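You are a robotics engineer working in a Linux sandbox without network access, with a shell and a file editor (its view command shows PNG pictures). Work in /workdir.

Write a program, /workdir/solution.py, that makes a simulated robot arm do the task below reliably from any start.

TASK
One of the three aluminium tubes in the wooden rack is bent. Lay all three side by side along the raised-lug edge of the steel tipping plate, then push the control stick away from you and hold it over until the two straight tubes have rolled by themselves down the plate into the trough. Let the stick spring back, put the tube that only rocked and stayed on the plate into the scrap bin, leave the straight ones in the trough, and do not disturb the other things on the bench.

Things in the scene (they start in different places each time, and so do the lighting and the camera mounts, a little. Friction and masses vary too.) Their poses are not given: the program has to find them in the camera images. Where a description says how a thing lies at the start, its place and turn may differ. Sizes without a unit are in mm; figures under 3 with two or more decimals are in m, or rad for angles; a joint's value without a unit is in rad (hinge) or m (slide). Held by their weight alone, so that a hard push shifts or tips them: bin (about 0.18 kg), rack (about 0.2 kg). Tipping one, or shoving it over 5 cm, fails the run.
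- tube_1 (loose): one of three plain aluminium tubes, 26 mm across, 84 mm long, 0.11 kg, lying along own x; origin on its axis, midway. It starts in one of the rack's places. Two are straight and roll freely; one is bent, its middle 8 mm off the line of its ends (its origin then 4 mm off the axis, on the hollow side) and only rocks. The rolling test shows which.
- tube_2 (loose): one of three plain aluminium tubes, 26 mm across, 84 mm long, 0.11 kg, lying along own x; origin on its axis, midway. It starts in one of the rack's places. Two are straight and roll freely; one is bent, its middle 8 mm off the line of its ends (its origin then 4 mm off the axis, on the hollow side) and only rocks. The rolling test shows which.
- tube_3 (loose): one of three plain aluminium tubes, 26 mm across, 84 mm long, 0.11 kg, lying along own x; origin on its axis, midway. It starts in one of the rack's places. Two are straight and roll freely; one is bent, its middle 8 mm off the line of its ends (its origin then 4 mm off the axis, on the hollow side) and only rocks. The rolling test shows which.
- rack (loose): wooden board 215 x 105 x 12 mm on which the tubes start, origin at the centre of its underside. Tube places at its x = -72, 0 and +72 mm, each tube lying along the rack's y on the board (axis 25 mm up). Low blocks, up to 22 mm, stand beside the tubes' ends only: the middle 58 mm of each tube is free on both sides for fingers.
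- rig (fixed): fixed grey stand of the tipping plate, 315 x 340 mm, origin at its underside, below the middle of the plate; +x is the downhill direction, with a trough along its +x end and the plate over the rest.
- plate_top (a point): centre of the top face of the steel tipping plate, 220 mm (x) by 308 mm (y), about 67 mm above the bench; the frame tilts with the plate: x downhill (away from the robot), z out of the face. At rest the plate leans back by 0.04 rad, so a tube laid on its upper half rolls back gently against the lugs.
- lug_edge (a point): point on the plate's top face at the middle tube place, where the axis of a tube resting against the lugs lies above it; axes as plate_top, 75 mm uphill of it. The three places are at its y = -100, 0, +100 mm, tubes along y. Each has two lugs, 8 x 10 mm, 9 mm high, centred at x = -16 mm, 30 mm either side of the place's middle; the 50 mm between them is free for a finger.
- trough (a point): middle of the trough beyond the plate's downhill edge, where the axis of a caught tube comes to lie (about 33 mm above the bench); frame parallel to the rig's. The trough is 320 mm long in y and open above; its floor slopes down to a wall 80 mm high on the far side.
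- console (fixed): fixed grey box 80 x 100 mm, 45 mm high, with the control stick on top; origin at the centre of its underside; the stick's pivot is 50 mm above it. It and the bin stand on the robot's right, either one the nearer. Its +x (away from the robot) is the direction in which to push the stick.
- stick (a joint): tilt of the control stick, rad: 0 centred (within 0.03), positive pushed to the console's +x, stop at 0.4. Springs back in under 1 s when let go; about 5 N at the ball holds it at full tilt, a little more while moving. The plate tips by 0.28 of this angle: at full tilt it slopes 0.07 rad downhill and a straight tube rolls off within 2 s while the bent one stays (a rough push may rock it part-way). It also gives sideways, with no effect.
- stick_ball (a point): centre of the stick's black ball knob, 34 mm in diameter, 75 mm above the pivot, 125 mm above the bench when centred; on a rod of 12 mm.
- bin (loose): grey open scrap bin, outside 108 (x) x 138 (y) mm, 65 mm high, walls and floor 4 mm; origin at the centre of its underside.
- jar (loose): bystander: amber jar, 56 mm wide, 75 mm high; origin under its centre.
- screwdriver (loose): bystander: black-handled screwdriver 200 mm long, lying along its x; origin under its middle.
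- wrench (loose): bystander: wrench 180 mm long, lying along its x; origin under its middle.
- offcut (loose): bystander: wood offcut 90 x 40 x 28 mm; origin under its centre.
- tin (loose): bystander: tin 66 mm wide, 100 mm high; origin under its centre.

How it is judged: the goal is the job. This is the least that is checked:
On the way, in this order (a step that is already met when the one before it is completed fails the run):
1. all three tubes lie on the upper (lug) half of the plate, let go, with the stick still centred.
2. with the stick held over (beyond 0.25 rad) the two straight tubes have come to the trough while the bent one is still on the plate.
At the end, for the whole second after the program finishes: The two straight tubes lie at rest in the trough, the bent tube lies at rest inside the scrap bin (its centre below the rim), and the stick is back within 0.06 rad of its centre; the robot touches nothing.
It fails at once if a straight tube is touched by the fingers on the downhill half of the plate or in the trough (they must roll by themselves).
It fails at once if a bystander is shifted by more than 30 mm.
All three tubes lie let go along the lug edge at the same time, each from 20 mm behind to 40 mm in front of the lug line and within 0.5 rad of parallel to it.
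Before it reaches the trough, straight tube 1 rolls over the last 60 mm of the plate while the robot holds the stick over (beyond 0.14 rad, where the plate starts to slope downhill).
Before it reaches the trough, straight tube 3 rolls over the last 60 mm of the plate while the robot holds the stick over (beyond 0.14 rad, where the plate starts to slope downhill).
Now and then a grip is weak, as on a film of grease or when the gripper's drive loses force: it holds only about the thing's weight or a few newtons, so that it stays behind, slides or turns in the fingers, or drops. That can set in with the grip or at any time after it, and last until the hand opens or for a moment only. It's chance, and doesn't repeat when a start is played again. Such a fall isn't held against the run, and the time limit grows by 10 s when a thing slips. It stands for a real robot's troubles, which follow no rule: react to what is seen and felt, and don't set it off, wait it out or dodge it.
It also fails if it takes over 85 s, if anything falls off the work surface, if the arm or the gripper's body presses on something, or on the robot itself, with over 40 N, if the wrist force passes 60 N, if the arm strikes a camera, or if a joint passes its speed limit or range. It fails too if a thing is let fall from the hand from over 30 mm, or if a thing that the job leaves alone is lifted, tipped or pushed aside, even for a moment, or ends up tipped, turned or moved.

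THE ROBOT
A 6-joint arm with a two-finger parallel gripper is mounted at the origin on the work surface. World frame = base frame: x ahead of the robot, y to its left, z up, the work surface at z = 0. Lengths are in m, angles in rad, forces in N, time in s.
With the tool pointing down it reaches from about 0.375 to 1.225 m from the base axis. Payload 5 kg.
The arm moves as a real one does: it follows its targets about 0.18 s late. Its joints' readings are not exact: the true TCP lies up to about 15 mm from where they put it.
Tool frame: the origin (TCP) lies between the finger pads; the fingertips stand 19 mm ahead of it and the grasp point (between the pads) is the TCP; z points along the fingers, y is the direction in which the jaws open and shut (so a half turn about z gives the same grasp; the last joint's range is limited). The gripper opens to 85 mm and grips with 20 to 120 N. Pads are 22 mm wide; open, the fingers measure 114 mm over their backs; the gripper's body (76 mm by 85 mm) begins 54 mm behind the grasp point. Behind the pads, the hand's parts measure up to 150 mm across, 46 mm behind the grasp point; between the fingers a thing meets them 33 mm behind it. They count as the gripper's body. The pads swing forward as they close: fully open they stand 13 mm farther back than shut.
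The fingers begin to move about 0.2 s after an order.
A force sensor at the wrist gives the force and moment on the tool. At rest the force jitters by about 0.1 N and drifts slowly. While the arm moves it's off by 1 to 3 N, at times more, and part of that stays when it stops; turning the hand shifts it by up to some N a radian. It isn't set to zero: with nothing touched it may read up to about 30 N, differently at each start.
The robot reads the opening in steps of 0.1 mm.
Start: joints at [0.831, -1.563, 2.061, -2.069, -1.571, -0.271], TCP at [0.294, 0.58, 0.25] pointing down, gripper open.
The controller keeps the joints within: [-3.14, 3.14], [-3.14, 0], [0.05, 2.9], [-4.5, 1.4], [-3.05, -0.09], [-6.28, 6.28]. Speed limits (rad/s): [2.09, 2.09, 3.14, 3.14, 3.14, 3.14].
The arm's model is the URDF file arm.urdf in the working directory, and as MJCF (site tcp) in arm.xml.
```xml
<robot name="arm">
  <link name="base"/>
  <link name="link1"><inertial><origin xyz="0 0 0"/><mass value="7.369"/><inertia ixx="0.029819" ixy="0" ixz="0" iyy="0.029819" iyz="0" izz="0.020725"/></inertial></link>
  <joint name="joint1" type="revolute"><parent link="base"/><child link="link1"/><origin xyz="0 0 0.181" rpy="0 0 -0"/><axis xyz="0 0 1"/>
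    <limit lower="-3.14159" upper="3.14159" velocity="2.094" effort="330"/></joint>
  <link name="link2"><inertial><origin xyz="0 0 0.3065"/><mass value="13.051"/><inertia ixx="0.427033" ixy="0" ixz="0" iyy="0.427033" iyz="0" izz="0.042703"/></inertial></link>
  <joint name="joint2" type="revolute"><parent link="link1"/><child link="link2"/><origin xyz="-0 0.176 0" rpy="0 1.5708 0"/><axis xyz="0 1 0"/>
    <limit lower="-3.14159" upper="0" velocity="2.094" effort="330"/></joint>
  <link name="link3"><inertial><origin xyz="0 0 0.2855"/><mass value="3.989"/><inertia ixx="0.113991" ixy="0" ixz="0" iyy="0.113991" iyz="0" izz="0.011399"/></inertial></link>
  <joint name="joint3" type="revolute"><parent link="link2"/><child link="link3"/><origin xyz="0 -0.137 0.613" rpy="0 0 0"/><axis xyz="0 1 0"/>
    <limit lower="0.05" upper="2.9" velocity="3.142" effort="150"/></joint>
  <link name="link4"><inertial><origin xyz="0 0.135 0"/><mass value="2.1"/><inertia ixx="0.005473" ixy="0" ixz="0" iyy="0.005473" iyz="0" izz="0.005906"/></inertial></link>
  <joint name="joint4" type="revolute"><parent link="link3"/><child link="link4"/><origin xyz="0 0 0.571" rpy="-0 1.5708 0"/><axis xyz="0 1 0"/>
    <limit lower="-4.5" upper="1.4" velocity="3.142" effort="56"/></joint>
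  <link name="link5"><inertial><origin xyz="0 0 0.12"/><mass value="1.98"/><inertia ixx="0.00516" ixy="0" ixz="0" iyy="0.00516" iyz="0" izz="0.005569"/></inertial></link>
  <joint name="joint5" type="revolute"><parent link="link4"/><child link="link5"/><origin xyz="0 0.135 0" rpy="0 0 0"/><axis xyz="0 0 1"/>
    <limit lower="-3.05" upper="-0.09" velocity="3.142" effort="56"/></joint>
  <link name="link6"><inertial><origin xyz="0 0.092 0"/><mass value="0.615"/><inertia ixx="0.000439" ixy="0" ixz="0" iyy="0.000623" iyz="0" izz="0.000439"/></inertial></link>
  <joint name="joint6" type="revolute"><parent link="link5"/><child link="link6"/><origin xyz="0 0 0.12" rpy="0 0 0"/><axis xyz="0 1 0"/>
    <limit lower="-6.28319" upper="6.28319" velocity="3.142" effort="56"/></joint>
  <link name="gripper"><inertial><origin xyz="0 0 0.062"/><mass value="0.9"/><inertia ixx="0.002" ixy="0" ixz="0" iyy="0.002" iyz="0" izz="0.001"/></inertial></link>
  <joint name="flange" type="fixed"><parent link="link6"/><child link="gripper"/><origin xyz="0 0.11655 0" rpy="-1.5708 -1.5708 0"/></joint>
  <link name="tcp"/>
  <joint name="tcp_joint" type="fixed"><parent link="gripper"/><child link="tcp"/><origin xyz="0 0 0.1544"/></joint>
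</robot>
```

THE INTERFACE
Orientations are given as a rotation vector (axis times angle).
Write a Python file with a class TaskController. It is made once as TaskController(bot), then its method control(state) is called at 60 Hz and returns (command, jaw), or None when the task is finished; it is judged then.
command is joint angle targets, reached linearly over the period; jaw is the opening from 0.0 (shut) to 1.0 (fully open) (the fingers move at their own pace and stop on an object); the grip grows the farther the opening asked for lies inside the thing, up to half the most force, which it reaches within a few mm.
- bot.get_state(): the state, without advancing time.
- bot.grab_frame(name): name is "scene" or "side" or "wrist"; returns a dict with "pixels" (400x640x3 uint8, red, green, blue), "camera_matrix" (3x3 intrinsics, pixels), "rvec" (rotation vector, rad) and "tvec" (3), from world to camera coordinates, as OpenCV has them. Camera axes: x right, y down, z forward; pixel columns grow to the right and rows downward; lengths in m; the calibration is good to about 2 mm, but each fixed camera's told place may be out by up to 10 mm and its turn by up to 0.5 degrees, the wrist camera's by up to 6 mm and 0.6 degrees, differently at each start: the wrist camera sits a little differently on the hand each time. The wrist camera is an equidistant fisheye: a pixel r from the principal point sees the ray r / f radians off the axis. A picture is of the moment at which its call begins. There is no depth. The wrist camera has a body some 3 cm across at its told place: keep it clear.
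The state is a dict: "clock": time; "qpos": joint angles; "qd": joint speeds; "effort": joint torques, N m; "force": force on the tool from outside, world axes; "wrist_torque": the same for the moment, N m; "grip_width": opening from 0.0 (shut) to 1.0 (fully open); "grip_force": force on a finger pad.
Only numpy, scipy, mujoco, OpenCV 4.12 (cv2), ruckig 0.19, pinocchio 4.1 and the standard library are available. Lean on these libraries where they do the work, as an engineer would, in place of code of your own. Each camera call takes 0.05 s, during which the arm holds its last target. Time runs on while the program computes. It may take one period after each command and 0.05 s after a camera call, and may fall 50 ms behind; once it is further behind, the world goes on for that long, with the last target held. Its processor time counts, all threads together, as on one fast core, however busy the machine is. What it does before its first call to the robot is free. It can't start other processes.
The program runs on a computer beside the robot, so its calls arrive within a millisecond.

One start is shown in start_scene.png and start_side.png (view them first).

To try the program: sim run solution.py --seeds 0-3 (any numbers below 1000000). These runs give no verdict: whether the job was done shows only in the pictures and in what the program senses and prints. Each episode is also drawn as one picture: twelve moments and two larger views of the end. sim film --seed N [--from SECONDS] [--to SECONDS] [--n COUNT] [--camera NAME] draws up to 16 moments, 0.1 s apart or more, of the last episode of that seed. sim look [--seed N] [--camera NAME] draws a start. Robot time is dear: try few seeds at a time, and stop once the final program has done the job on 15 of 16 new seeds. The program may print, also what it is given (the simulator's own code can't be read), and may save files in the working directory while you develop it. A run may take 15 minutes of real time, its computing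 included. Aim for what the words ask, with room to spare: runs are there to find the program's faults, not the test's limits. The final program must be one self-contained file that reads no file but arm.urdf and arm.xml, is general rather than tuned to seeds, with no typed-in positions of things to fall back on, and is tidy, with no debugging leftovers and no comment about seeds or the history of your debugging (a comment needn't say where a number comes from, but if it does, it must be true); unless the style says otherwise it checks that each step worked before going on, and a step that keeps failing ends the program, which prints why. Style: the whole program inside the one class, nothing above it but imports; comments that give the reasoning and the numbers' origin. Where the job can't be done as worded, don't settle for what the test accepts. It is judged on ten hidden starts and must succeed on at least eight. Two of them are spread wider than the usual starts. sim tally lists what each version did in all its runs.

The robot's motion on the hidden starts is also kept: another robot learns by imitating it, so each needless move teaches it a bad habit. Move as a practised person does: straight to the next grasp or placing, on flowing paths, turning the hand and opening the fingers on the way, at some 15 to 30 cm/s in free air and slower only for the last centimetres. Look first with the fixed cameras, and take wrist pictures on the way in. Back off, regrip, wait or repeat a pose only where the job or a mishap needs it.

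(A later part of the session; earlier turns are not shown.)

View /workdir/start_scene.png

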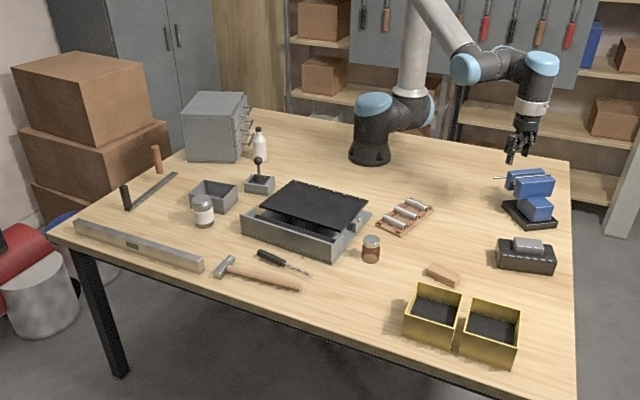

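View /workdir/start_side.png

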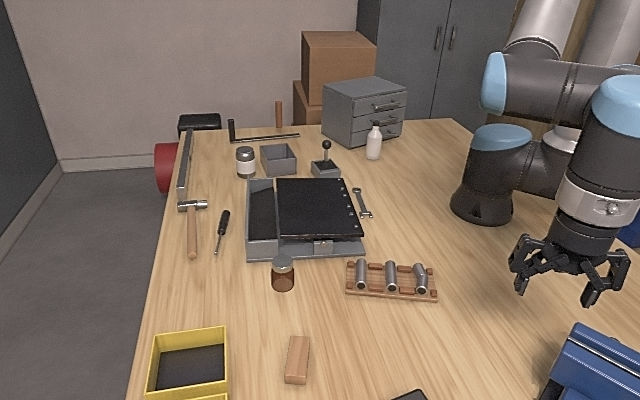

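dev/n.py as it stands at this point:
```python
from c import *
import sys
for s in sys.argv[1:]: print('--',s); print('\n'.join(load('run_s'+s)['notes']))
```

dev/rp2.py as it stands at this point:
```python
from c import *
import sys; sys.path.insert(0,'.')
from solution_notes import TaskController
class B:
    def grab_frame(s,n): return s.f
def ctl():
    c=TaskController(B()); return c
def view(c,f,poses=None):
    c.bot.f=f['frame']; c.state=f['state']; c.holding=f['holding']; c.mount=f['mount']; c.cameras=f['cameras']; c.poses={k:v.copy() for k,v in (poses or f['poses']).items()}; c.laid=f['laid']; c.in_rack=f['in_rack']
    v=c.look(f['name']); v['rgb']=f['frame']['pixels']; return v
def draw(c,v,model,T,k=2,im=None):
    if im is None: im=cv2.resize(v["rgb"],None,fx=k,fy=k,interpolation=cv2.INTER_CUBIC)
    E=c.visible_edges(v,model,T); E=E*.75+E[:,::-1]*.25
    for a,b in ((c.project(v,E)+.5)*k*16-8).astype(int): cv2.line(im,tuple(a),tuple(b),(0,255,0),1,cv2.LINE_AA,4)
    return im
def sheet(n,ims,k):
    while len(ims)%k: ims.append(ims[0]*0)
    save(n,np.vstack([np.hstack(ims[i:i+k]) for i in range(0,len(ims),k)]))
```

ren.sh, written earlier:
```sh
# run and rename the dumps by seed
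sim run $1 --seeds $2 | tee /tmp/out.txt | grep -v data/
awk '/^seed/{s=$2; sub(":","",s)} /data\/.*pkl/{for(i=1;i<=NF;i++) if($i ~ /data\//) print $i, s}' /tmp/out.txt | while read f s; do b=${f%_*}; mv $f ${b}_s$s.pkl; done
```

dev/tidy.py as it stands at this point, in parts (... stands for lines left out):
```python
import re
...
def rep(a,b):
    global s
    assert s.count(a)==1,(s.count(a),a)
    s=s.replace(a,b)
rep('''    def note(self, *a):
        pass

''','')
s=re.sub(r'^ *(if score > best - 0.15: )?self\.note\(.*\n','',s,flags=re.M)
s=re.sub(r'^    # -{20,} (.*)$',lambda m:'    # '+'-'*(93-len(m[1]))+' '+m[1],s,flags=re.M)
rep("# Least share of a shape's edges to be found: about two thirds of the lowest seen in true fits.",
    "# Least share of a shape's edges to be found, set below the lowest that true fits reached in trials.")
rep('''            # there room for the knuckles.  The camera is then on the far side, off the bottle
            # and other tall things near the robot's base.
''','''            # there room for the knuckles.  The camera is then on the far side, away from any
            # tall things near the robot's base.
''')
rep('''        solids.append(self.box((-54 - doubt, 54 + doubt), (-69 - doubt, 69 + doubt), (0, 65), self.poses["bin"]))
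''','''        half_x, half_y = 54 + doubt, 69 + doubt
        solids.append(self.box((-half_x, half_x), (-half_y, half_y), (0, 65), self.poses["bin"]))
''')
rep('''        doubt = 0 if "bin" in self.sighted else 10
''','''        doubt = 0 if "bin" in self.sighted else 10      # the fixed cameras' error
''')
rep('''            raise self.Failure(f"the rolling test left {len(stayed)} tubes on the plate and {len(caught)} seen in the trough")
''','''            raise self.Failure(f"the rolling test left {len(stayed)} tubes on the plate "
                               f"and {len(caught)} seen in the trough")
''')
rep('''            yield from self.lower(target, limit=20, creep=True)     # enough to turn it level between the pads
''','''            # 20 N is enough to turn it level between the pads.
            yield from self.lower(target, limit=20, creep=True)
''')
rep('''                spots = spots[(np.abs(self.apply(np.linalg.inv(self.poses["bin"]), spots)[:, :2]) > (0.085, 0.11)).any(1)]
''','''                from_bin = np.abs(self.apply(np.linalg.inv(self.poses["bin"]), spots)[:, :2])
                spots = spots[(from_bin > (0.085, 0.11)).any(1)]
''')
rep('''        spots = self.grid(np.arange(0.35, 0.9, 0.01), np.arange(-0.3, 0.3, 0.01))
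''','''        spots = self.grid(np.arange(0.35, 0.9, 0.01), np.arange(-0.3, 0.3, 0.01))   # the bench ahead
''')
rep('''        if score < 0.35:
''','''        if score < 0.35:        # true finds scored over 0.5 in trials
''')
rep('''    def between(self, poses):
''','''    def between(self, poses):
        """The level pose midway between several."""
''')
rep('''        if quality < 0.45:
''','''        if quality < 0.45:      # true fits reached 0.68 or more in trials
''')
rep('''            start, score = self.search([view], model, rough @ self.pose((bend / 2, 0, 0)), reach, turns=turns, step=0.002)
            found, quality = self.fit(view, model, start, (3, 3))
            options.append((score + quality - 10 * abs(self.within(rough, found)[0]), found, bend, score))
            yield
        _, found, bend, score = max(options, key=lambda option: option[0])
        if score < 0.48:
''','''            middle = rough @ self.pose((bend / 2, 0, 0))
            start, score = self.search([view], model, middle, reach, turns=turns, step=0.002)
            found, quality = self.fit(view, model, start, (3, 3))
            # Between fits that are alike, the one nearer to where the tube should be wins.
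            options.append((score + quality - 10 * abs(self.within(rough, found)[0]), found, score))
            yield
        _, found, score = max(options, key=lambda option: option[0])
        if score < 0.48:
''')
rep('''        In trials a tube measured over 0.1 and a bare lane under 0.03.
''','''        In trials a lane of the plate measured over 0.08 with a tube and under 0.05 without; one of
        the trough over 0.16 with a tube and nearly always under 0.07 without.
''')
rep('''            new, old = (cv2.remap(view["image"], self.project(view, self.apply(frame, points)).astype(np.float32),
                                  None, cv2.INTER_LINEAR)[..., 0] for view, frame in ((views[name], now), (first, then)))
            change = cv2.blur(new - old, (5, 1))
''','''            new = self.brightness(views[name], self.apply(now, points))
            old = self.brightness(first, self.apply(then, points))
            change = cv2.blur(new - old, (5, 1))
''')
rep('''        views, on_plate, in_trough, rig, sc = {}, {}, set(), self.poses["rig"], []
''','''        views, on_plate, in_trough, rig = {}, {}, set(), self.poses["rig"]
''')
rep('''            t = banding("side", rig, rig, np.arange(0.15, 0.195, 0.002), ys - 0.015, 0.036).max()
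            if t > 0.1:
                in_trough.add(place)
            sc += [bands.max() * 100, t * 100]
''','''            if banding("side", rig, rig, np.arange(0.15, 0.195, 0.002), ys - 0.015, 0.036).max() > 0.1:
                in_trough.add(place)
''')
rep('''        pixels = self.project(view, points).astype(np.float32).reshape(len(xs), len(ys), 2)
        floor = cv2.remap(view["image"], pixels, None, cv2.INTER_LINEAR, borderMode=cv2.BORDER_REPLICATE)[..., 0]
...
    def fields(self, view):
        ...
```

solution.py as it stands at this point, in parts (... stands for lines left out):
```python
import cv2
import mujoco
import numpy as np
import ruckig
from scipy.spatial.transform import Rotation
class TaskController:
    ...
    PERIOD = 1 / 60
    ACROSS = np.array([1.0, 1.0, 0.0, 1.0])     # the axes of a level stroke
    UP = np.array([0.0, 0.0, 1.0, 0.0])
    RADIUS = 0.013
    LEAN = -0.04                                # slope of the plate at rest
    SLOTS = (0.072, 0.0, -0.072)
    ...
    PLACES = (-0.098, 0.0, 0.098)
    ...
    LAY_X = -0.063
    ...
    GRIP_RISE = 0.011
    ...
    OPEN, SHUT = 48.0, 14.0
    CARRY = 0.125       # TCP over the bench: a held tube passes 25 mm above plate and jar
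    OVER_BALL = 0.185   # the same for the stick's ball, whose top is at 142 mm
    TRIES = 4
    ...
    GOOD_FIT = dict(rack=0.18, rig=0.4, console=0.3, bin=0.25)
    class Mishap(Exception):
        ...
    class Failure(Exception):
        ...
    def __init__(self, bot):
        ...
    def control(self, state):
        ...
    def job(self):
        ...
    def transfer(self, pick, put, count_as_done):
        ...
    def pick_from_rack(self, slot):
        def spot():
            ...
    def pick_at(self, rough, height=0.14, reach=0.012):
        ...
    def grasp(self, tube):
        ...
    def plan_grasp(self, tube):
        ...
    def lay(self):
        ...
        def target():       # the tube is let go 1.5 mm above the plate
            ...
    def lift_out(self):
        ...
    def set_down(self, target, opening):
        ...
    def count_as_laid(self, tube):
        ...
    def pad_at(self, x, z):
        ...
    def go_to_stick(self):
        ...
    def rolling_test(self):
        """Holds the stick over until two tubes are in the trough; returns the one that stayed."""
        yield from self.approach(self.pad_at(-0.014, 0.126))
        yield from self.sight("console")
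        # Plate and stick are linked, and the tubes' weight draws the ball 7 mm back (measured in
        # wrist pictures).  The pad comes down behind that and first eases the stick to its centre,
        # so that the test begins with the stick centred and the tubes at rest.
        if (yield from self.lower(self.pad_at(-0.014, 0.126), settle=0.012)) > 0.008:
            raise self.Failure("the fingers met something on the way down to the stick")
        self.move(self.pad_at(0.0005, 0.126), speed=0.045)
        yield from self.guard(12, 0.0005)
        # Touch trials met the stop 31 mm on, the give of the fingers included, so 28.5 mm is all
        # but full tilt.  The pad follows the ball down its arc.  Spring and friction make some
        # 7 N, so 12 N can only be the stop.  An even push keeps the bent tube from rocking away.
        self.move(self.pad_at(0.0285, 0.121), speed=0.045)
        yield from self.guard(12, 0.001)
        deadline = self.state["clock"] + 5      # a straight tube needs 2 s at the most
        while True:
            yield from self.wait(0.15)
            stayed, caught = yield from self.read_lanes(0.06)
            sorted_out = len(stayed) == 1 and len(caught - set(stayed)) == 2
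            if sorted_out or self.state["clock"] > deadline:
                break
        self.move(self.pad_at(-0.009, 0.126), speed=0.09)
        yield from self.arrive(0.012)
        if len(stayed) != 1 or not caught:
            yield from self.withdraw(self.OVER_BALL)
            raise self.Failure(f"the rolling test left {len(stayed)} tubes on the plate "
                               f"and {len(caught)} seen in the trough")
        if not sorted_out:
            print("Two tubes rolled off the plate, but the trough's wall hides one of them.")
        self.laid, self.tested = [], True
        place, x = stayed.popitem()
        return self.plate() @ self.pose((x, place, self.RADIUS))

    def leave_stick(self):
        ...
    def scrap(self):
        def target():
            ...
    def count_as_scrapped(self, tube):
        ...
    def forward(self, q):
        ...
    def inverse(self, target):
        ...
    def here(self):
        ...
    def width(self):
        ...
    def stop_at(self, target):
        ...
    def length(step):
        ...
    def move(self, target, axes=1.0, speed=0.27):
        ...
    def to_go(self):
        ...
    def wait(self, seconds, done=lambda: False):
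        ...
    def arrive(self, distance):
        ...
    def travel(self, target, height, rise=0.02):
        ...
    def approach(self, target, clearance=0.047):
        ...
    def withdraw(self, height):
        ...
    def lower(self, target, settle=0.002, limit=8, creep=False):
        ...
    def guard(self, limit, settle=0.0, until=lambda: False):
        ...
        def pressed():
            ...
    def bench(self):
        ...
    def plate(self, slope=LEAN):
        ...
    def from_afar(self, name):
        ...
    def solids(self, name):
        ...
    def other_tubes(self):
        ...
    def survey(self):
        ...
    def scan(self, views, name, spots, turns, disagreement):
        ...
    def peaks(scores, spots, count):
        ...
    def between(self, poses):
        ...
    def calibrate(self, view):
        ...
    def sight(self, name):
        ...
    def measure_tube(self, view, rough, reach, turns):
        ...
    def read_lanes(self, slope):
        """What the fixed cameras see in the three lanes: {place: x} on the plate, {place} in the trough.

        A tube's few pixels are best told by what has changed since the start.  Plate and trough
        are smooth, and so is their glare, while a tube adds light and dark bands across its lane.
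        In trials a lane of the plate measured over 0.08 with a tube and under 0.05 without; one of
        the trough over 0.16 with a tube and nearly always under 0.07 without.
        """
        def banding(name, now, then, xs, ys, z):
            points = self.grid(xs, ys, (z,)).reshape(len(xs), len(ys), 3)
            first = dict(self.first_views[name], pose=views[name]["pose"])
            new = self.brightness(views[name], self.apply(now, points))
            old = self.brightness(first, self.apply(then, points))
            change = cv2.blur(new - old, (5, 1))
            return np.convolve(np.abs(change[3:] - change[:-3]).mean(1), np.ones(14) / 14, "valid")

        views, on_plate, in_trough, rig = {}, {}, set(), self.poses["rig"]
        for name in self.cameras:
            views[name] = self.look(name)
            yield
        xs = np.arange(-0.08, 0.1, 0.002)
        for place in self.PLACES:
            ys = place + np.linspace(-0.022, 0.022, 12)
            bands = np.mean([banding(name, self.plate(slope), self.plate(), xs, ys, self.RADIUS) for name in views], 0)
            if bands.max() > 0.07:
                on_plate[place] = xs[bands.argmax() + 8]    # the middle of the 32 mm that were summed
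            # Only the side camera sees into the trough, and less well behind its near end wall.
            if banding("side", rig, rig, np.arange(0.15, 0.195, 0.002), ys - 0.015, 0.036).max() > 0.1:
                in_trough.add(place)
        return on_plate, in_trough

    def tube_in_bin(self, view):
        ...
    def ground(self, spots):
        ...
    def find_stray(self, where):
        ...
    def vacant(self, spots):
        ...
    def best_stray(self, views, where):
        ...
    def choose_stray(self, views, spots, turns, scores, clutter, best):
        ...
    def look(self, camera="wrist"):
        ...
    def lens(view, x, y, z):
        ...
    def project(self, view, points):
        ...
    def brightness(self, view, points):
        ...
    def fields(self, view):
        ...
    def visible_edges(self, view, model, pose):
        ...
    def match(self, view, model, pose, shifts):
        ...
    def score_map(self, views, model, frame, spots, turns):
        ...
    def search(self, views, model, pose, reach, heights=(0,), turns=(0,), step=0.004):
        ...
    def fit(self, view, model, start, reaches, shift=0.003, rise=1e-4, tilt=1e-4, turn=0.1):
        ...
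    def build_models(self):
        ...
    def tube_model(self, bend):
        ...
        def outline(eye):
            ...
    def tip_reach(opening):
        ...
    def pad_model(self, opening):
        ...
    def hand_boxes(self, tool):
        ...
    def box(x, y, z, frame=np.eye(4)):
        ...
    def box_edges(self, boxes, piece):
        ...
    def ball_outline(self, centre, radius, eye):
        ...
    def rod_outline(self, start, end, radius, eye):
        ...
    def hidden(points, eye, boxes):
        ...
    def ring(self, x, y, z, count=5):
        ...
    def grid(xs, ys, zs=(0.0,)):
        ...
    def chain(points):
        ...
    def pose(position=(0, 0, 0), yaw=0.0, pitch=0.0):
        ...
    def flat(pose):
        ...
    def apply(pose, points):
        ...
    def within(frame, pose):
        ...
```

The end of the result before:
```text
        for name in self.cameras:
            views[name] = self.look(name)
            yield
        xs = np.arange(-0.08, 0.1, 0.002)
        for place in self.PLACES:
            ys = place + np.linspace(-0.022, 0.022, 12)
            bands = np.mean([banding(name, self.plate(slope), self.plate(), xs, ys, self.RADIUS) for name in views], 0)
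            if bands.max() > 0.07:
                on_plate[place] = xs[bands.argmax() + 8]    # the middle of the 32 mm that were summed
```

```bash
cd /workdir && python3 - <<'E'
s=open('solution.py').read()
a='''            bands = np.mean([banding(name, self.plate(slope), self.plate(), xs, ys, self.RADIUS) for name in views], 0)
'''
b='''            bands = np.mean([banding(name, self.plate(slope), self.plate(), xs, ys, self.RADIUS)
                             for name in views], axis=0)
'''
assert a in s
open('solution.py','w').write(s.replace(a,b))
E
sim run solution.py --seeds 103-107
```

```text
seed 103: ran (37.33 s, 0.43 s of it while the program computed)
  peaks (forces smoothed over 0.04 s; joint_speed as a share of its limit): {'wrist_N': 7.61, 'joint_speed': 0.36}
  printed:
    Done: the straight tubes rolled into the trough and the bent one is in the bin.
seed 104: ran (39.46 s, 0.84 s of it while the program computed)
  peaks (forces smoothed over 0.04 s; joint_speed as a share of its limit): {'wrist_N': 10.3, 'joint_speed': 0.53}
  printed:
    11.0 s: the tube slipped from the fingers.
    Done: the straight tubes rolled into the trough and the bent one is in the bin.
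seed 105: ran (36.13 s, 0.48 s of it while the program computed)
  peaks (forces smoothed over 0.04 s; joint_speed as a share of its limit): {'wrist_N': 9.22, 'joint_speed': 0.41}
  printed:
    Done: the straight tubes rolled into the trough and the bent one is in the bin.
seed 106: ran (33.57 s, 0.44 s of it while the program computed)
  peaks (forces smoothed over 0.04 s; joint_speed as a share of its limit): {'wrist_N': 10.43, 'joint_speed': 0.28}
  printed:
    Stopped: the rolling test left 1 tubes on the plate and 0 seen in the trough.
seed 107: ran (35.05 s, 0.45 s of it while the program computed)
  peaks (forces smoothed over 0.04 s; joint_speed as a share of its limit): {'wrist_N': 9.47, 'joint_speed': 0.31}
  printed:
    Done: the straight tubes rolled into the trough and the bent one is in the bin.
seed 103 drawn, picture: /workdir/pics/film_110_103.png
seed 104 drawn, picture: /workdir/pics/film_110_104.png
seed 105 drawn, picture: /workdir/pics/film_110_105.png
seed 106 drawn, picture: /workdir/pics/film_110_106.png
seed 107 drawn, picture: /workdir/pics/film_110_107.png
5 run
```

View /workdir/pics/film_110_106.png

```bash
cd /workdir && sim film --seed 106 --from 24 --to 33 --n 6 --camera side
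```

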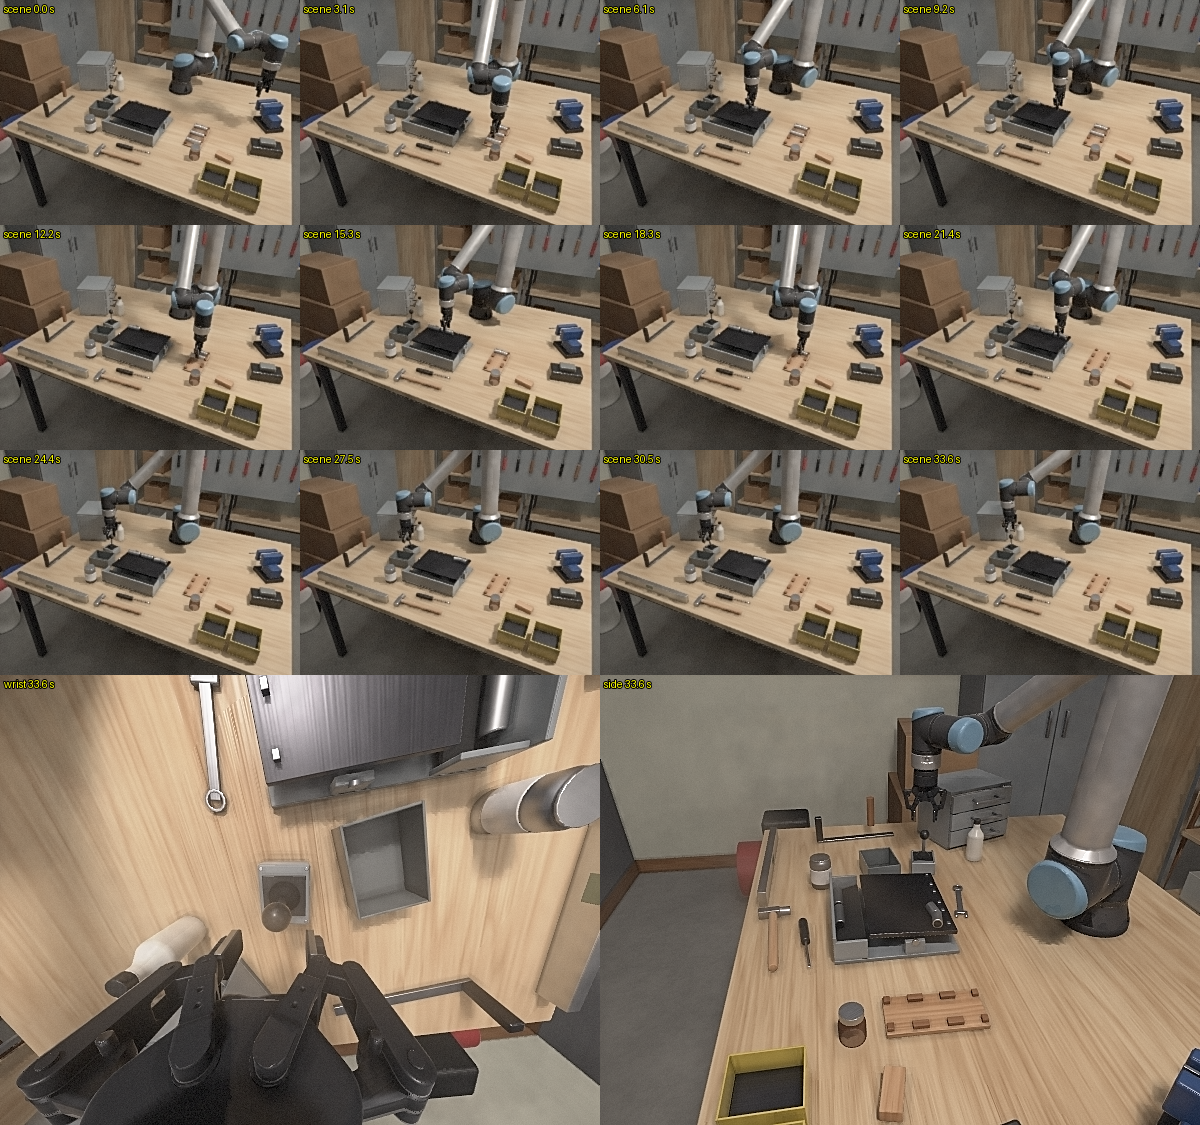

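```text
picture: /workdir/pics/part_2_106.png
```

```bash
cd /workdir && cat dev/solution_notes.py dev/tail.py > dev/dbg.py; bash dev/ren.sh dev/dbg.py 106; python3 dev/n.py 106 | cut -c1-200; cat dev/c.py
```

```text
seed 106: ran (33.62 s, 0.49 s of it while the program computed)
  peaks (forces smoothed over 0.04 s; joint_speed as a share of its limit): {'wrist_N': 10.43, 'joint_speed': 0.28}
  printed:
    Stopped: the rolling test left 1 tubes on the plate and 0 seen in the trough.
seed 106 drawn, picture: /workdir/pics/film_111_106.png
1 run
-- 106
0.00 pads [ 0.1  0.7 -3.7] 0.681
0.00 scan rig 1.258 0.776
0.00 scan rack 0.84 0.446
0.00 scan bin 1.195 0.54
0.00 scan console 0.908 0.472
2.41 sight rack [542.9 292.    6.6 -44. ] [45.9 45.9 45.7 45.9 45.8 45.9 47.2 30.6 46.  29.5]
2.84 sight rack [542.8 291.4   6.5 -40.7] [44.4 44.2 44.  44.2 45.  43.7 44.5 34.1]
2.89 tube 0.0 [614.  287.4  31.8 -38.6] [145.7 127.4 110.5] 1.053
2.89 plan 0 0.0 -48.0
6.49 sight rig [541.6 -77.9   5.9 -11.3] [82.4 82.4 82.3 58.3 62.  61.5 62.1]
10.22 sight rack [542.2 291.    6.  -42.3] [38.1 38.  39.  38.1 38.6 38.5]
10.28 tube 0.0 [541.7 288.3  31.  -34.4] [170.6 139.5 139.8] 1.284
10.28 plan 0 0.0 -48.0
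16.96 sight rack [542.4 291.5   6.2 -40.8] [41.  41.  41.6 40.1 41.2 40.6]
17.01 tube -0.008 [468.2 290.2  31.2 -43.7] [127.9 134.8  92. ] 1.083
17.01 plan 0 0.0 -48.0
22.86 lanes [18.6  0.9 18.6  0.8 18.1  1.5]
23.46 sight console [ 417.2 -380.9    5.7 -174.4] [50.9 50.1 51.  50.3 49.9]
26.24 lanes [20.6  1.1 20.5  1.2 20.7  1.5]
26.52 lanes [20.9  1.  20.2  1.2 20.3  1.2]
26.81 lanes [18.3  1.  16.9  1.2 20.4  1. ]
27.09 lanes [ 2.7  9.2  1.8  9.3 20.7  2.7]
27.38 lanes [ 2.4  8.   2.6  9.2 20.4  2.2]
27.66 lanes [ 2.6  8.2  2.3  8.9 20.6  2.7]
27.94 lanes [ 2.6  8.   2.4  8.7 20.5  2.7]
28.23 lanes [ 2.2  8.1  2.5  9.  20.4  2.3]
28.51 lanes [ 2.7  8.4  2.6  8.9 20.6  2.6]
28.79 lanes [ 2.7  8.2  2.3  8.8 20.7  2.6]
29.07 lanes [ 2.6  7.9  2.7  9.  20.9  2.3]
29.36 lanes [ 2.1  8.1  2.4  9.  20.8  2.3]
29.64 lanes [ 2.3  8.1  2.3  8.9 20.5  2.5]
29.93 lanes [ 2.5  8.2  2.7  8.8 20.9  2.4]
30.21 lanes [ 2.7  8.2  1.9  8.9 20.6  2.8]
30.49 lanes [ 2.8  8.4  2.   8.9 20.5  2.6]
30.77 lanes [ 2.6  8.3  2.2  8.6 20.7  2.6]
31.06 lanes [ 2.6  8.2  2.3  9.  20.5  2.7]
import pickle, numpy as np, cv2, mujoco
from scipy.spatial.transform import Rotation as Ro
np.set_printoptions(precision=4,suppress=True,linewidth=160)
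m=mujoco.MjModel.from_xml_path('arm.xml'); dd=mujoco.MjData(m)
def fk(q):
    dd.qpos[:]=q; mujoco.mj_kinematics(m,dd); return dd.site_xpos[0].copy(), dd.site_xmat[0].reshape(3,3).copy()
def load(n): return pickle.load(open('data/%s.pkl'%n,'rb'))
def cam(f):
    R=cv2.Rodrigues(np.array(f['rvec'],float))[0]; return R,-R.T@np.ravel(f['tvec'])
def proj(f,P,fish=False):
    R,c=cam(f); X=(P-c)@R.T; K=np.array(f['camera_matrix'])
    if fish:
        r=np.hypot(X[...,0],X[...,1]); s=np.arctan2(r,X[...,2])/np.maximum(r,1e-9)
    else: s=1/X[...,2]
    return np.stack([K[0,0]*X[...,0]*s+K[0,2],K[1,1]*X[...,1]*s+K[1,2]],-1)
def ortho(f,z,x0,x1,y0,y1,res,fish=False):
    xs=np.arange(x1,x0,-res); ys=np.arange(y1,y0,-res)
    P=np.stack(np.broadcast_arrays(xs[:,None],ys[None],z),-1)
    uv=proj(f,P,fish).astype('f4'); return cv2.remap(f['pixels'],uv[...,0],uv[...,1],cv2.INTER_CUBIC)
def save(n,im): cv2.imwrite('/tmp/%s.png'%n,im[...,::-1])
```

```bash
cd /workdir && python3 - <<'E'
for f in ('solution.py','dev/solution_notes.py'):
    s=open(f).read()
    def rep(a,b):
        global s
        assert s.count(a)==1,(f,a)
        s=s.replace(a,b)
    rep('''        if len(stayed) != 1 or not caught:
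''','''        if len(stayed) != 1:
''')
    rep('''"Two tubes rolled off the plate, but the trough's wall hides one of them."''','''"Two tubes rolled off the plate, but the side camera cannot make out both in the trough."''')
    if f=='solution.py':
        rep('''            raise self.Failure(f"the rolling test left {len(stayed)} tubes on the plate "
                               f"and {len(caught)} seen in the trough")
''','''            raise self.Failure(f"the rolling test left {len(stayed)} tubes on the plate instead of one")
''')
        rep('''        In trials a lane of the plate measured over 0.08 with a tube and under 0.05 without; one of
        the trough over 0.16 with a tube and nearly always under 0.07 without.
''','''        In trials a lane of the plate measured over 0.08 with a tube and under 0.05 without.  In the
        trough it varies sevenfold with the light, so the barest lane there sets the standard: a
        tube measured about three times that or more.
''')
        rep('''views, on_plate, in_trough, rig = {}, {}, set(), self.poses["rig"]''','''views, on_plate, trough, rig = {}, {}, {}, self.poses["rig"]''')
        rep('''            if banding("side", rig, rig, np.arange(0.15, 0.195, 0.002), ys - 0.015, 0.036).max() > 0.1:
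                in_trough.add(place)
        return on_plate, in_trough
''','''            trough[place] = banding("side", rig, rig, np.arange(0.15, 0.195, 0.002), ys - 0.015, 0.036).max()
        bare = min(trough.values())
        return on_plate, {place for place, bands in trough.items() if bands > 1.5 * bare + 0.025}
''')
    else:
        rep('''            if t > 0.1:
                in_trough.add(place)
''','')
        rep('''        return on_plate, in_trough
''','''        return on_plate, {p for p,t in zip(self.PLACES,sc[1::2]) if t>1.5*min(sc[1::2])+2.5}
''')
    open(f,'w').write(s)
E
cat > dev/tb.py <<'E'
from rp2 import *
import sys; sys.path.insert(0,'dev')
import solution_notes as sn
for s in list(range(18)):
    d=load('run_s%d'%s); c=sn.TaskController(B()); L=[]; c.note=lambda *a:L.append(a)
    W=[f for f in d['fr'] if f['name']=='wrist']
    try:
        v=view(c,W[-1],d['poses']); c.tube_in_bin(v)
        v=view(c,W[-2],d['poses']); c.tube_in_bin(v)
        print(s,[(round(float(a[1]),2),round(a[2],2)) for a in L], W[-1]['frame']['pixels'].mean().round())
    except Exception as e: print(s,e)
E
python3 dev/tb.py
cat dev/solution_notes.py dev/tail.py > dev/dbg.py; bash dev/ren.sh dev/dbg.py 106; python3 dev/n.py 106 | cut -c1-200 | tail -14
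```

```text
0 [(1.09, np.float64(0.78)), (0.04, np.float64(0.49))] 125.0
1 [(0.87, np.float64(0.77)), (0.05, np.float64(0.68))] 125.0
2 [(1.12, np.float64(0.76)), (0.05, np.float64(0.88))] 121.0
3 [(1.01, np.float64(0.77)), (0.04, np.float64(0.81))] 110.0
4 [(0.87, np.float64(0.75)), (0.09, np.float64(0.9))] 113.0
5 [(1.07, np.float64(0.83)), (0.05, np.float64(0.6))] 111.0
6 [(0.93, np.float64(0.76)), (0.06, np.float64(0.79))] 114.0
7 [(0.62, np.float64(0.77)), (0.09, np.float64(0.55))] 110.0
8 [(0.84, np.float64(0.77)), (0.08, np.float64(0.75))] 105.0
9 [(0.78, np.float64(0.76)), (0.04, np.float64(0.49))] 114.0
10 [(0.92, np.float64(0.77)), (0.07, np.float64(0.58))] 122.0
11 [(0.95, np.float64(0.63)), (0.12, np.float64(0.57))] 107.0
12 [(0.75, np.float64(0.75)), (0.06, np.float64(0.89))] 124.0
13 [(0.86, np.float64(0.76)), (0.04, np.float64(0.87))] 133.0
14 [(0.45, np.float64(0.76)), (0.07, np.float64(0.88))] 113.0
15 [(0.52, np.float64(0.76)), (0.04, np.float64(0.35))] 108.0
16 [(0.74, np.float64(0.77)), (0.05, np.float64(0.49))] 124.0
17 [(1.08, np.float64(0.85)), (0.05, np.float64(0.65))] 113.0
seed 106: ran (37.33 s, 0.5 s of it while the program computed)
  peaks (forces smoothed over 0.04 s; joint_speed as a share of its limit): {'wrist_N': 10.46, 'joint_speed': 0.28}
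  printed:
    Done: the straight tubes rolled into the trough and the bent one is in the bin.
seed 106 drawn, picture: /workdir/pics/film_112_106.png
1 run
17.02 sight rack [542.4 291.5   6.2 -40.7] [40.8 40.8 41.1 39.1 40.7 40.5]
17.07 tube -0.008 [468.3 290.2  31.2 -41. ] [127.5 134.6  94.8] 1.072
17.07 plan 0 0.0 -48.0
22.92 lanes [18.1  1.1 18.6  1.  17.8  1.3]
23.52 sight console [ 417.1 -381.2    5.8 -170. ] [50.4 50.1 50.7 50.8 50.5]
26.30 lanes [19.9  1.  20.5  1.4 20.4  1.4]
26.58 lanes [20.9  1.  20.5  1.2 20.7  1.1]
26.87 lanes [18.2  1.2 17.   1.1 20.4  1.4]
27.15 lanes [ 3.   9.3  2.3  9.2 20.4  2.4]
27.90 ball [  1.   0. 125.] 1.562
30.02 tube -0.008 [474.3  22.   83.1  -1.7] [ 80.5 122.7  55.7] 0.725
30.02 plan 0 0.0 -48.0
33.68 sight bin [ 572.3 -355.3    5.8  116.9] [40.9 31.7 29.5 31.  29.9]
35.98 in bin 0.663 0.762
```

```bash
cd /workdir && md5sum solution.py && sim run solution.py --seeds 200-204
```

```text
cfec65e70fffee4a52b082cfe19b791d  solution.py
seed 200: ran (41.33 s, 0.94 s of it while the program computed)
  peaks (forces smoothed over 0.04 s; joint_speed as a share of its limit): {'wrist_N': 12.35, 'joint_speed': 0.31}
  printed:
    18.8 s: the tube slipped from the fingers.
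    Done: the straight tubes rolled into the trough and the bent one is in the bin.
seed 201: ran (35.92 s, 0.18 s of it while the program computed)
  peaks (forces smoothed over 0.04 s; joint_speed as a share of its limit): {'wrist_N': 8.39, 'joint_speed': 0.34}
  printed:
    Done: the straight tubes rolled into the trough and the bent one is in the bin.
seed 202: ran (38.41 s, 0.47 s of it while the program computed)
  peaks (forces smoothed over 0.04 s; joint_speed as a share of its limit): {'wrist_N': 8.11, 'joint_speed': 0.38}
  printed:
    Done: the straight tubes rolled into the trough and the bent one is in the bin.
seed 203: ran (36.03 s, 0.46 s of it while the program computed)
  peaks (forces smoothed over 0.04 s; joint_speed as a share of its limit): {'wrist_N': 9.12, 'joint_speed': 0.33}
  printed:
    Done: the straight tubes rolled into the trough and the bent one is in the bin.
seed 204: ran (36.35 s, 0.48 s of it while the program computed)
  peaks (forces smoothed over 0.04 s; joint_speed as a share of its limit): {'wrist_N': 8.44, 'joint_speed': 0.34}
  printed:
    Done: the straight tubes rolled into the trough and the bent one is in the bin.
seed 200 drawn, picture: /workdir/pics/film_117_200.png
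seed 201 drawn, picture: /workdir/pics/film_117_201.png
seed 202 drawn, picture: /workdir/pics/film_117_202.png
seed 203 drawn, picture: /workdir/pics/film_117_203.png
seed 204 drawn, picture: /workdir/pics/film_117_204.png
5 run
```

```bash
cd /workdir && cat > dev/ends.py <<'E'
import sys,glob,cv2,numpy as np,os
ims=[]
for s in sys.argv[1:]:
    f=max(glob.glob(f'pics/film_*_{s}.png'),key=os.path.getmtime); im=cv2.imread(f)[675:].copy()
    im=np.hstack([im[100:330,130:430],cv2.resize(im[130:400,750:1100],(298,230))]); cv2.putText(im,s,(5,20),0,.7,(0,0,255),2); ims.append(im)
if len(ims)%2: ims.append(ims[0]*0)
cv2.imwrite('/tmp/a.png',np.vstack([np.hstack(ims[i:i+2]) for i in range(0,len(ims),2)]))
E
sim run solution.py --seeds 205-209; python3 dev/ends.py 200 201 202 203 204 205 206 207 208 209
```

```text
seed 205: ran (40.89 s, 0.91 s of it while the program computed)
  peaks (forces smoothed over 0.04 s; joint_speed as a share of its limit): {'wrist_N': 8.59, 'joint_speed': 0.3}
  printed:
    18.8 s: the tube slipped from the fingers.
    Done: the straight tubes rolled into the trough and the bent one is in the bin.
seed 206: ran (36.33 s, 0.6 s of it while the program computed)
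  peaks (forces smoothed over 0.04 s; joint_speed as a share of its limit): {'wrist_N': 9.1, 'joint_speed': 0.35}
  printed:
    Done: the straight tubes rolled into the trough and the bent one is in the bin.
seed 207: ran (40.09 s, 1.09 s of it while the program computed)
  peaks (forces smoothed over 0.04 s; joint_speed as a share of its limit): {'wrist_N': 8.16, 'joint_speed': 0.46}
  printed:
    11.6 s: the tube slipped from the fingers.
    Done: the straight tubes rolled into the trough and the bent one is in the bin.
seed 208: ran (36.83 s, 0.51 s of it while the program computed)
  peaks (forces smoothed over 0.04 s; joint_speed as a share of its limit): {'wrist_N': 8.95, 'joint_speed': 0.3}
  printed:
    Done: the straight tubes rolled into the trough and the bent one is in the bin.
seed 209: ran (34.8 s, 0.38 s of it while the program computed)
  peaks (forces smoothed over 0.04 s; joint_speed as a share of its limit): {'wrist_N': 7.69, 'joint_speed': 0.39}
  printed:
    Done: the straight tubes rolled into the trough and the bent one is in the bin.
seed 205 drawn, picture: /workdir/pics/film_122_205.png
seed 206 drawn, picture: /workdir/pics/film_122_206.png
seed 207 drawn, picture: /workdir/pics/film_122_207.png
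seed 208 drawn, picture: /workdir/pics/film_122_208.png
seed 209 drawn, picture: /workdir/pics/film_122_209.png
5 run
```

View /tmp/a.png

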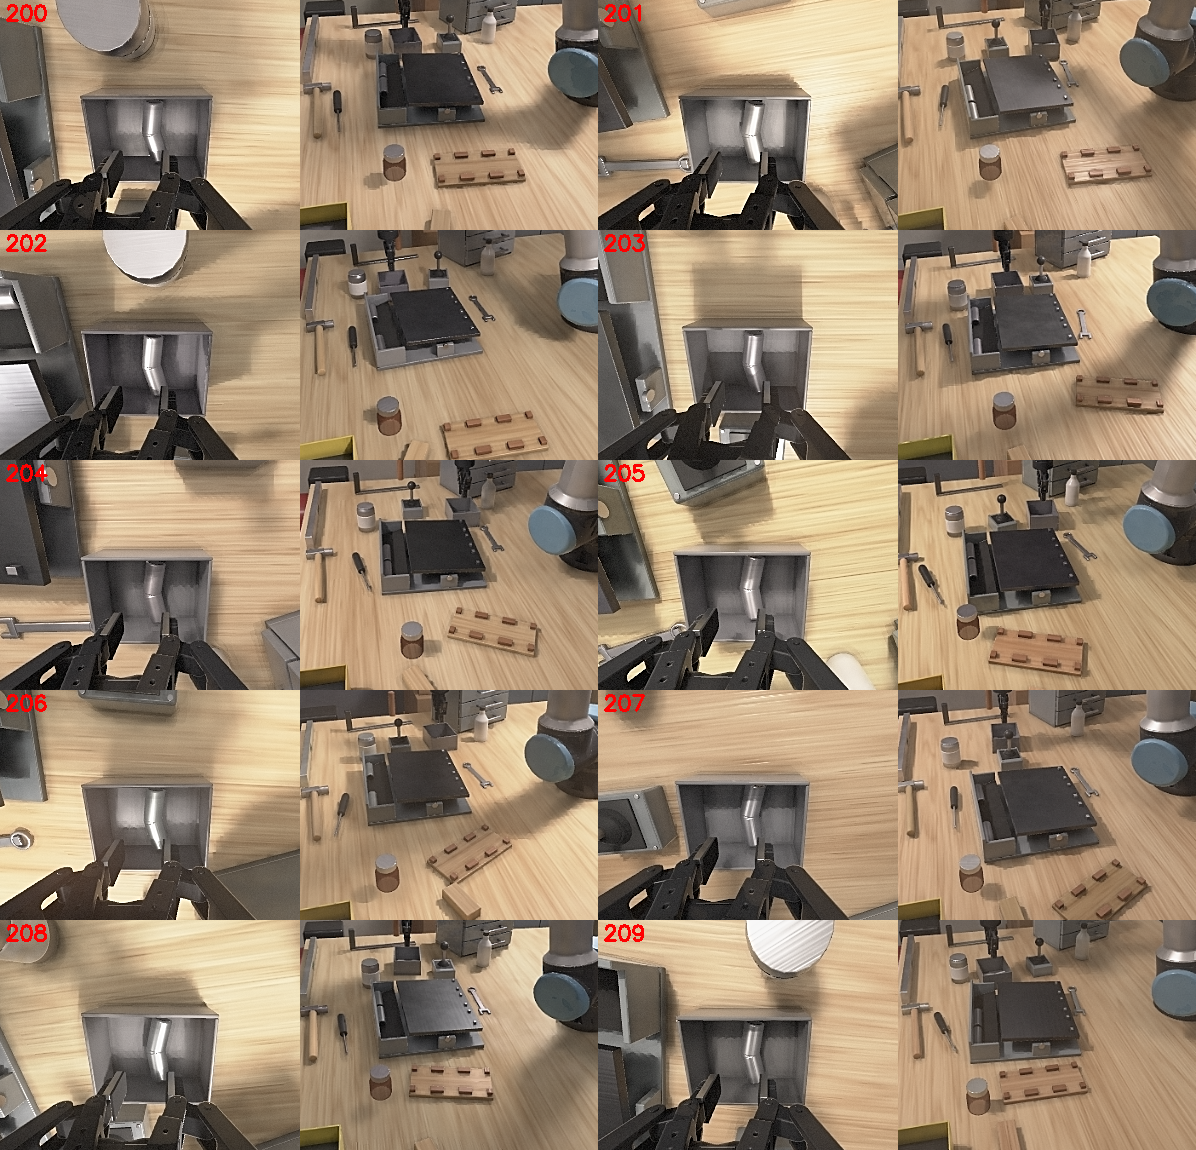

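```bash
cd /workdir && sim run solution.py --seeds 210-215; python3 dev/ends.py 210 211 212 213 214 215; md5sum solution.py; sim tally | tail -12
```

View /tmp/a.png

```text
seed 210: ran (37.65 s, 0.48 s of it while the program computed)
  peaks (forces smoothed over 0.04 s; joint_speed as a share of its limit): {'wrist_N': 7.31, 'joint_speed': 0.37}
  printed:
    Done: the straight tubes rolled into the trough and the bent one is in the bin.
seed 211: ran (34.82 s, 0.5 s of it while the program computed)
  peaks (forces smoothed over 0.04 s; joint_speed as a share of its limit): {'wrist_N': 9.58, 'joint_speed': 0.38}
  printed:
    Done: the straight tubes rolled into the trough and the bent one is in the bin.
seed 212: ran (37.34 s, 0.47 s of it while the program computed)
  peaks (forces smoothed over 0.04 s; joint_speed as a share of its limit): {'wrist_N': 8.37, 'joint_speed': 0.33}
  printed:
    Done: the straight tubes rolled into the trough and the bent one is in the bin.
seed 213: ran (39.48 s, 0.89 s of it while the program computed)
  peaks (forces smoothed over 0.04 s; joint_speed as a share of its limit): {'wrist_N': 9.49, 'joint_speed': 0.3}
  printed:
    11.0 s: the tube slipped from the fingers.
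    Done: the straight tubes rolled into the trough and the bent one is in the bin.
seed 214: ran (36.76 s, 0.49 s of it while the program computed)
  peaks (forces smoothed over 0.04 s; joint_speed as a share of its limit): {'wrist_N': 7.03, 'joint_speed': 0.42}
  printed:
    Done: the straight tubes rolled into the trough and the bent one is in the bin.
seed 215: ran (40.68 s, 0.9 s of it while the program computed)
  peaks (forces smoothed over 0.04 s; joint_speed as a share of its limit): {'wrist_N': 8.13, 'joint_speed': 0.33}
  printed:
    4.7 s: the tube slipped from the fingers.
    Done: the straight tubes rolled into the trough and the bent one is in the bin.
seed 210 drawn, picture: /workdir/pics/film_128_210.png
seed 211 drawn, picture: /workdir/pics/film_128_211.png
seed 212 drawn, picture: /workdir/pics/film_128_212.png
seed 213 drawn, picture: /workdir/pics/film_128_213.png
seed 214 drawn, picture: /workdir/pics/film_128_214.png
seed 215 drawn, picture: /workdir/pics/film_128_215.png
6 run
cfec65e70fffee4a52b082cfe19b791d  solution.py
version 6, dev/dbg.py: 6 runs, on seeds 2-3,5-7,9; peak wrist force 9 N, highest fall 21 mm, largest shift of a thing to be left alone 0 mm
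version 7, dev/dbg.py: 8 runs, on seeds 10-17; peak wrist force 31 N, highest fall 21 mm, largest shift of a thing to be left alone 16 mm
version 8, dev/dbgd.py: 4 runs, on seeds 9,11,15-16; peak wrist force 67 N, highest fall 24 mm, largest shift of a thing to be left alone 2 mm
version 9, dev/dbgd.py: 6 runs, on seeds 0-3,5,8; peak wrist force 44 N, highest fall 82 mm, largest shift of a thing to be left alone 0 mm
version 10, dev/dbgd.py: 4 runs, on seeds 1-2,6-7; peak wrist force 48 N, highest fall 79 mm, largest shift of a thing to be left alone 0 mm
version 11, dev/dbgd.py: 2 runs, on seeds 2,11; peak wrist force 15 N, highest fall 53 mm, largest shift of a thing to be left alone 1 mm
version 12, dev/dbg.py: 2 runs, on seeds 16,18; peak wrist force 10 N, highest fall 20 mm, largest shift of a thing to be left alone 0 mm
version 13, solution.py: 4 runs, on seeds 18,100-102; peak wrist force 11 N, highest fall 18 mm, largest shift of a thing to be left alone 0 mm
version 14, solution.py: 5 runs, on seeds 103-107; peak wrist force 10 N, highest fall 20 mm, largest shift of a thing to be left alone 0 mm
version 15, dev/dbg.py: 1 runs, on seeds 106; peak wrist force 10 N, highest fall 13 mm, largest shift of a thing to be left alone 0 mm
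version 16, dev/dbg.py: 1 runs, on seeds 106; peak wrist force 10 N, highest fall 21 mm, largest shift of a thing to be left alone 0 mm
version 17, solution.py as it stands: 16 runs, on seeds 200-215; peak wrist force 12 N, highest fall 21 mm, largest shift of a thing to be left alone 2 mm
```

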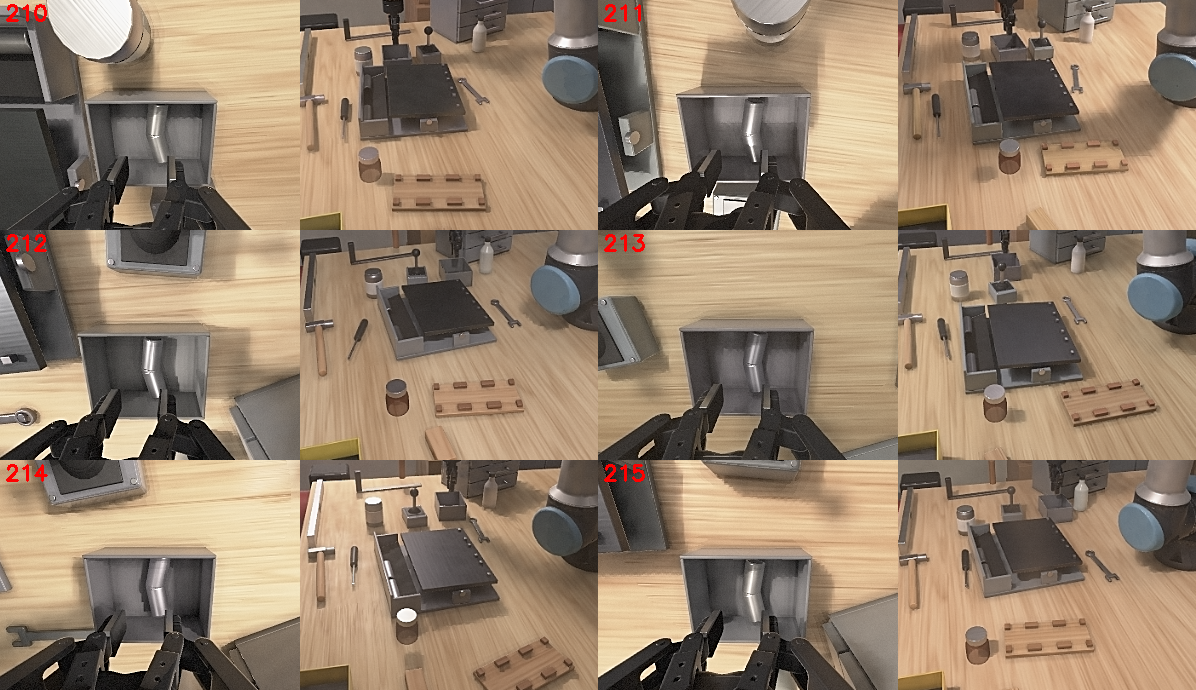

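```bash
cd /workdir && sim tally | head -8; ls -tr pics | grep -E '_(1[0-7])\.png' ; python3 - <<'E'
import cv2,glob,numpy as np,os
ims=[]
for s in range(10,18):
    f=sorted(glob.glob(f'pics/film_*_{s}.png'),key=os.path.getmtime)[0]; im=cv2.imread(f)
    a=im[0:225,0:300]; b=im[450:675,900:1200]
    g=lambda x:cv2.cvtColor(x,cv2.COLOR_BGR2GRAY)
    o=cv2.resize(np.dstack([g(a),g(a),g(b)])[70:180,60:260],None,fx=3,fy=3,interpolation=cv2.INTER_CUBIC); cv2.putText(o,os.path.basename(f),(5,20),0,.6,(0,255,255),2); ims.append(o)
cv2.imwrite('/tmp/a.png',np.vstack([np.hstack(ims[i:i+2]) for i in range(0,8,2)]))
E
```

View /tmp/a.png

```text
versions 1-5: 69 runs
version 6, dev/dbg.py: 6 runs, on seeds 2-3,5-7,9; peak wrist force 9 N, highest fall 21 mm, largest shift of a thing to be left alone 0 mm
version 7, dev/dbg.py: 8 runs, on seeds 10-17; peak wrist force 31 N, highest fall 21 mm, largest shift of a thing to be left alone 16 mm
version 8, dev/dbgd.py: 4 runs, on seeds 9,11,15-16; peak wrist force 67 N, highest fall 24 mm, largest shift of a thing to be left alone 2 mm
version 9, dev/dbgd.py: 6 runs, on seeds 0-3,5,8; peak wrist force 44 N, highest fall 82 mm, largest shift of a thing to be left alone 0 mm
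version 10, dev/dbgd.py: 4 runs, on seeds 1-2,6-7; peak wrist force 48 N, highest fall 79 mm, largest shift of a thing to be left alone 0 mm
version 11, dev/dbgd.py: 2 runs, on seeds 2,11; peak wrist force 15 N, highest fall 53 mm, largest shift of a thing to be left alone 1 mm
version 12, dev/dbg.py: 2 runs, on seeds 16,18; peak wrist force 10 N, highest fall 20 mm, largest shift of a thing to be left alone 0 mm
film_25_10.png
film_43_10.png
film_43_11.png
film_43_12.png
film_43_13.png
film_43_14.png
film_43_15.png
film_43_16.png
film_43_17.png
film_47_11.png
film_47_15.png
film_47_16.png
part_1_11.png
film_59_11.png
film_61_16.png
```

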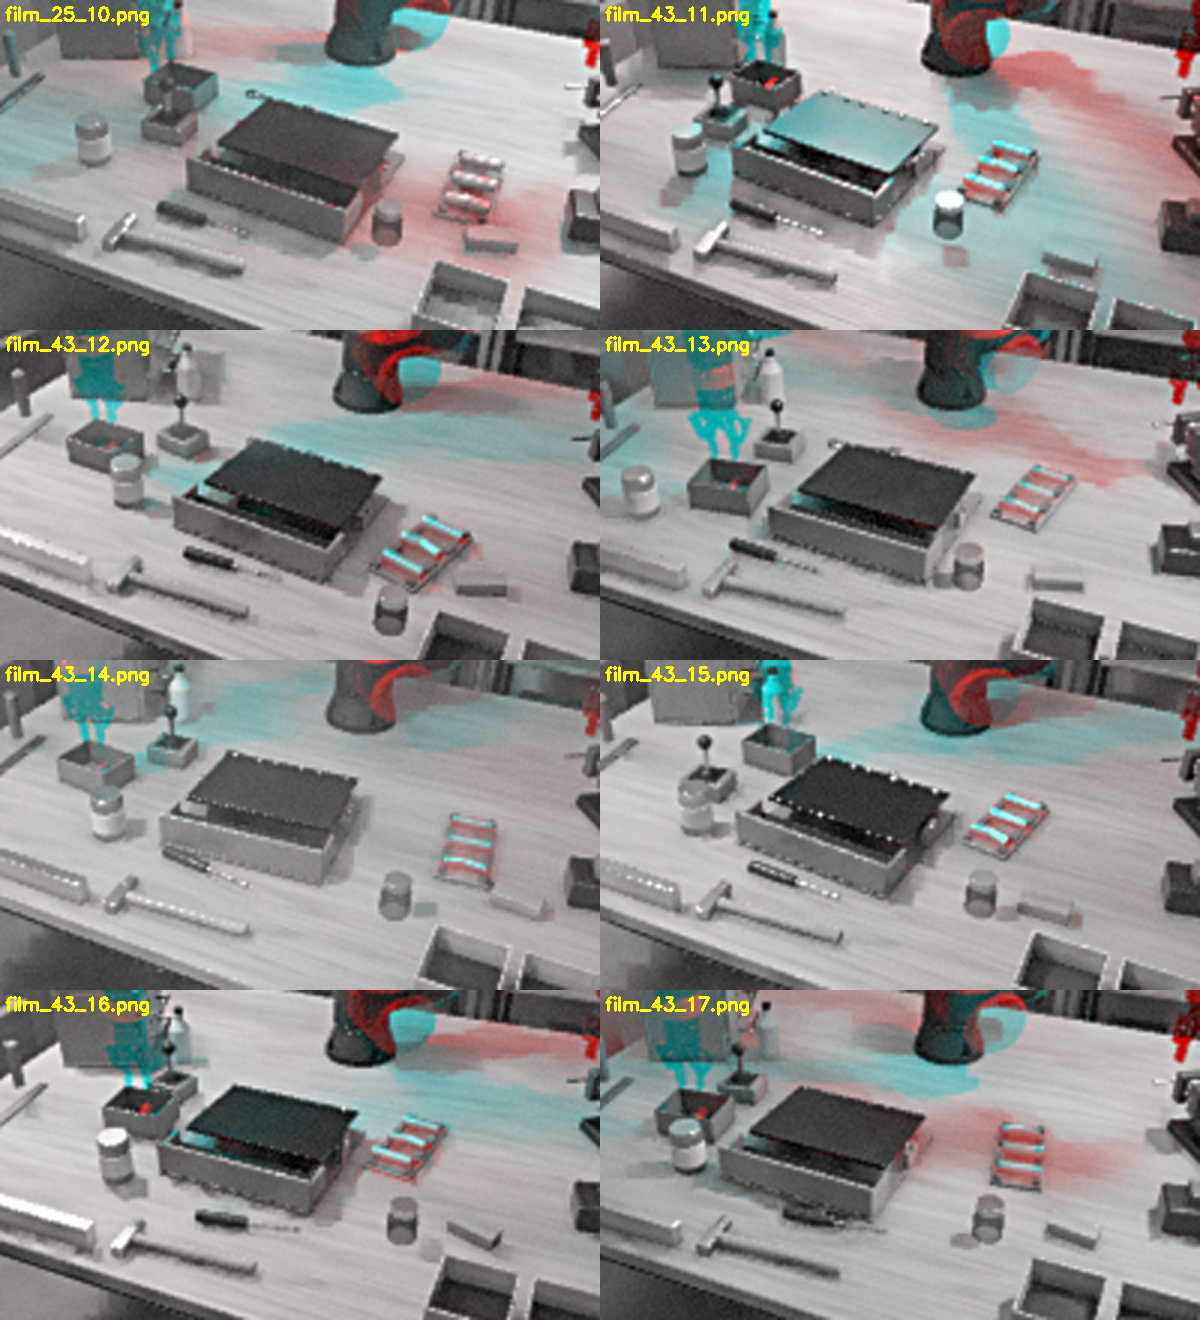

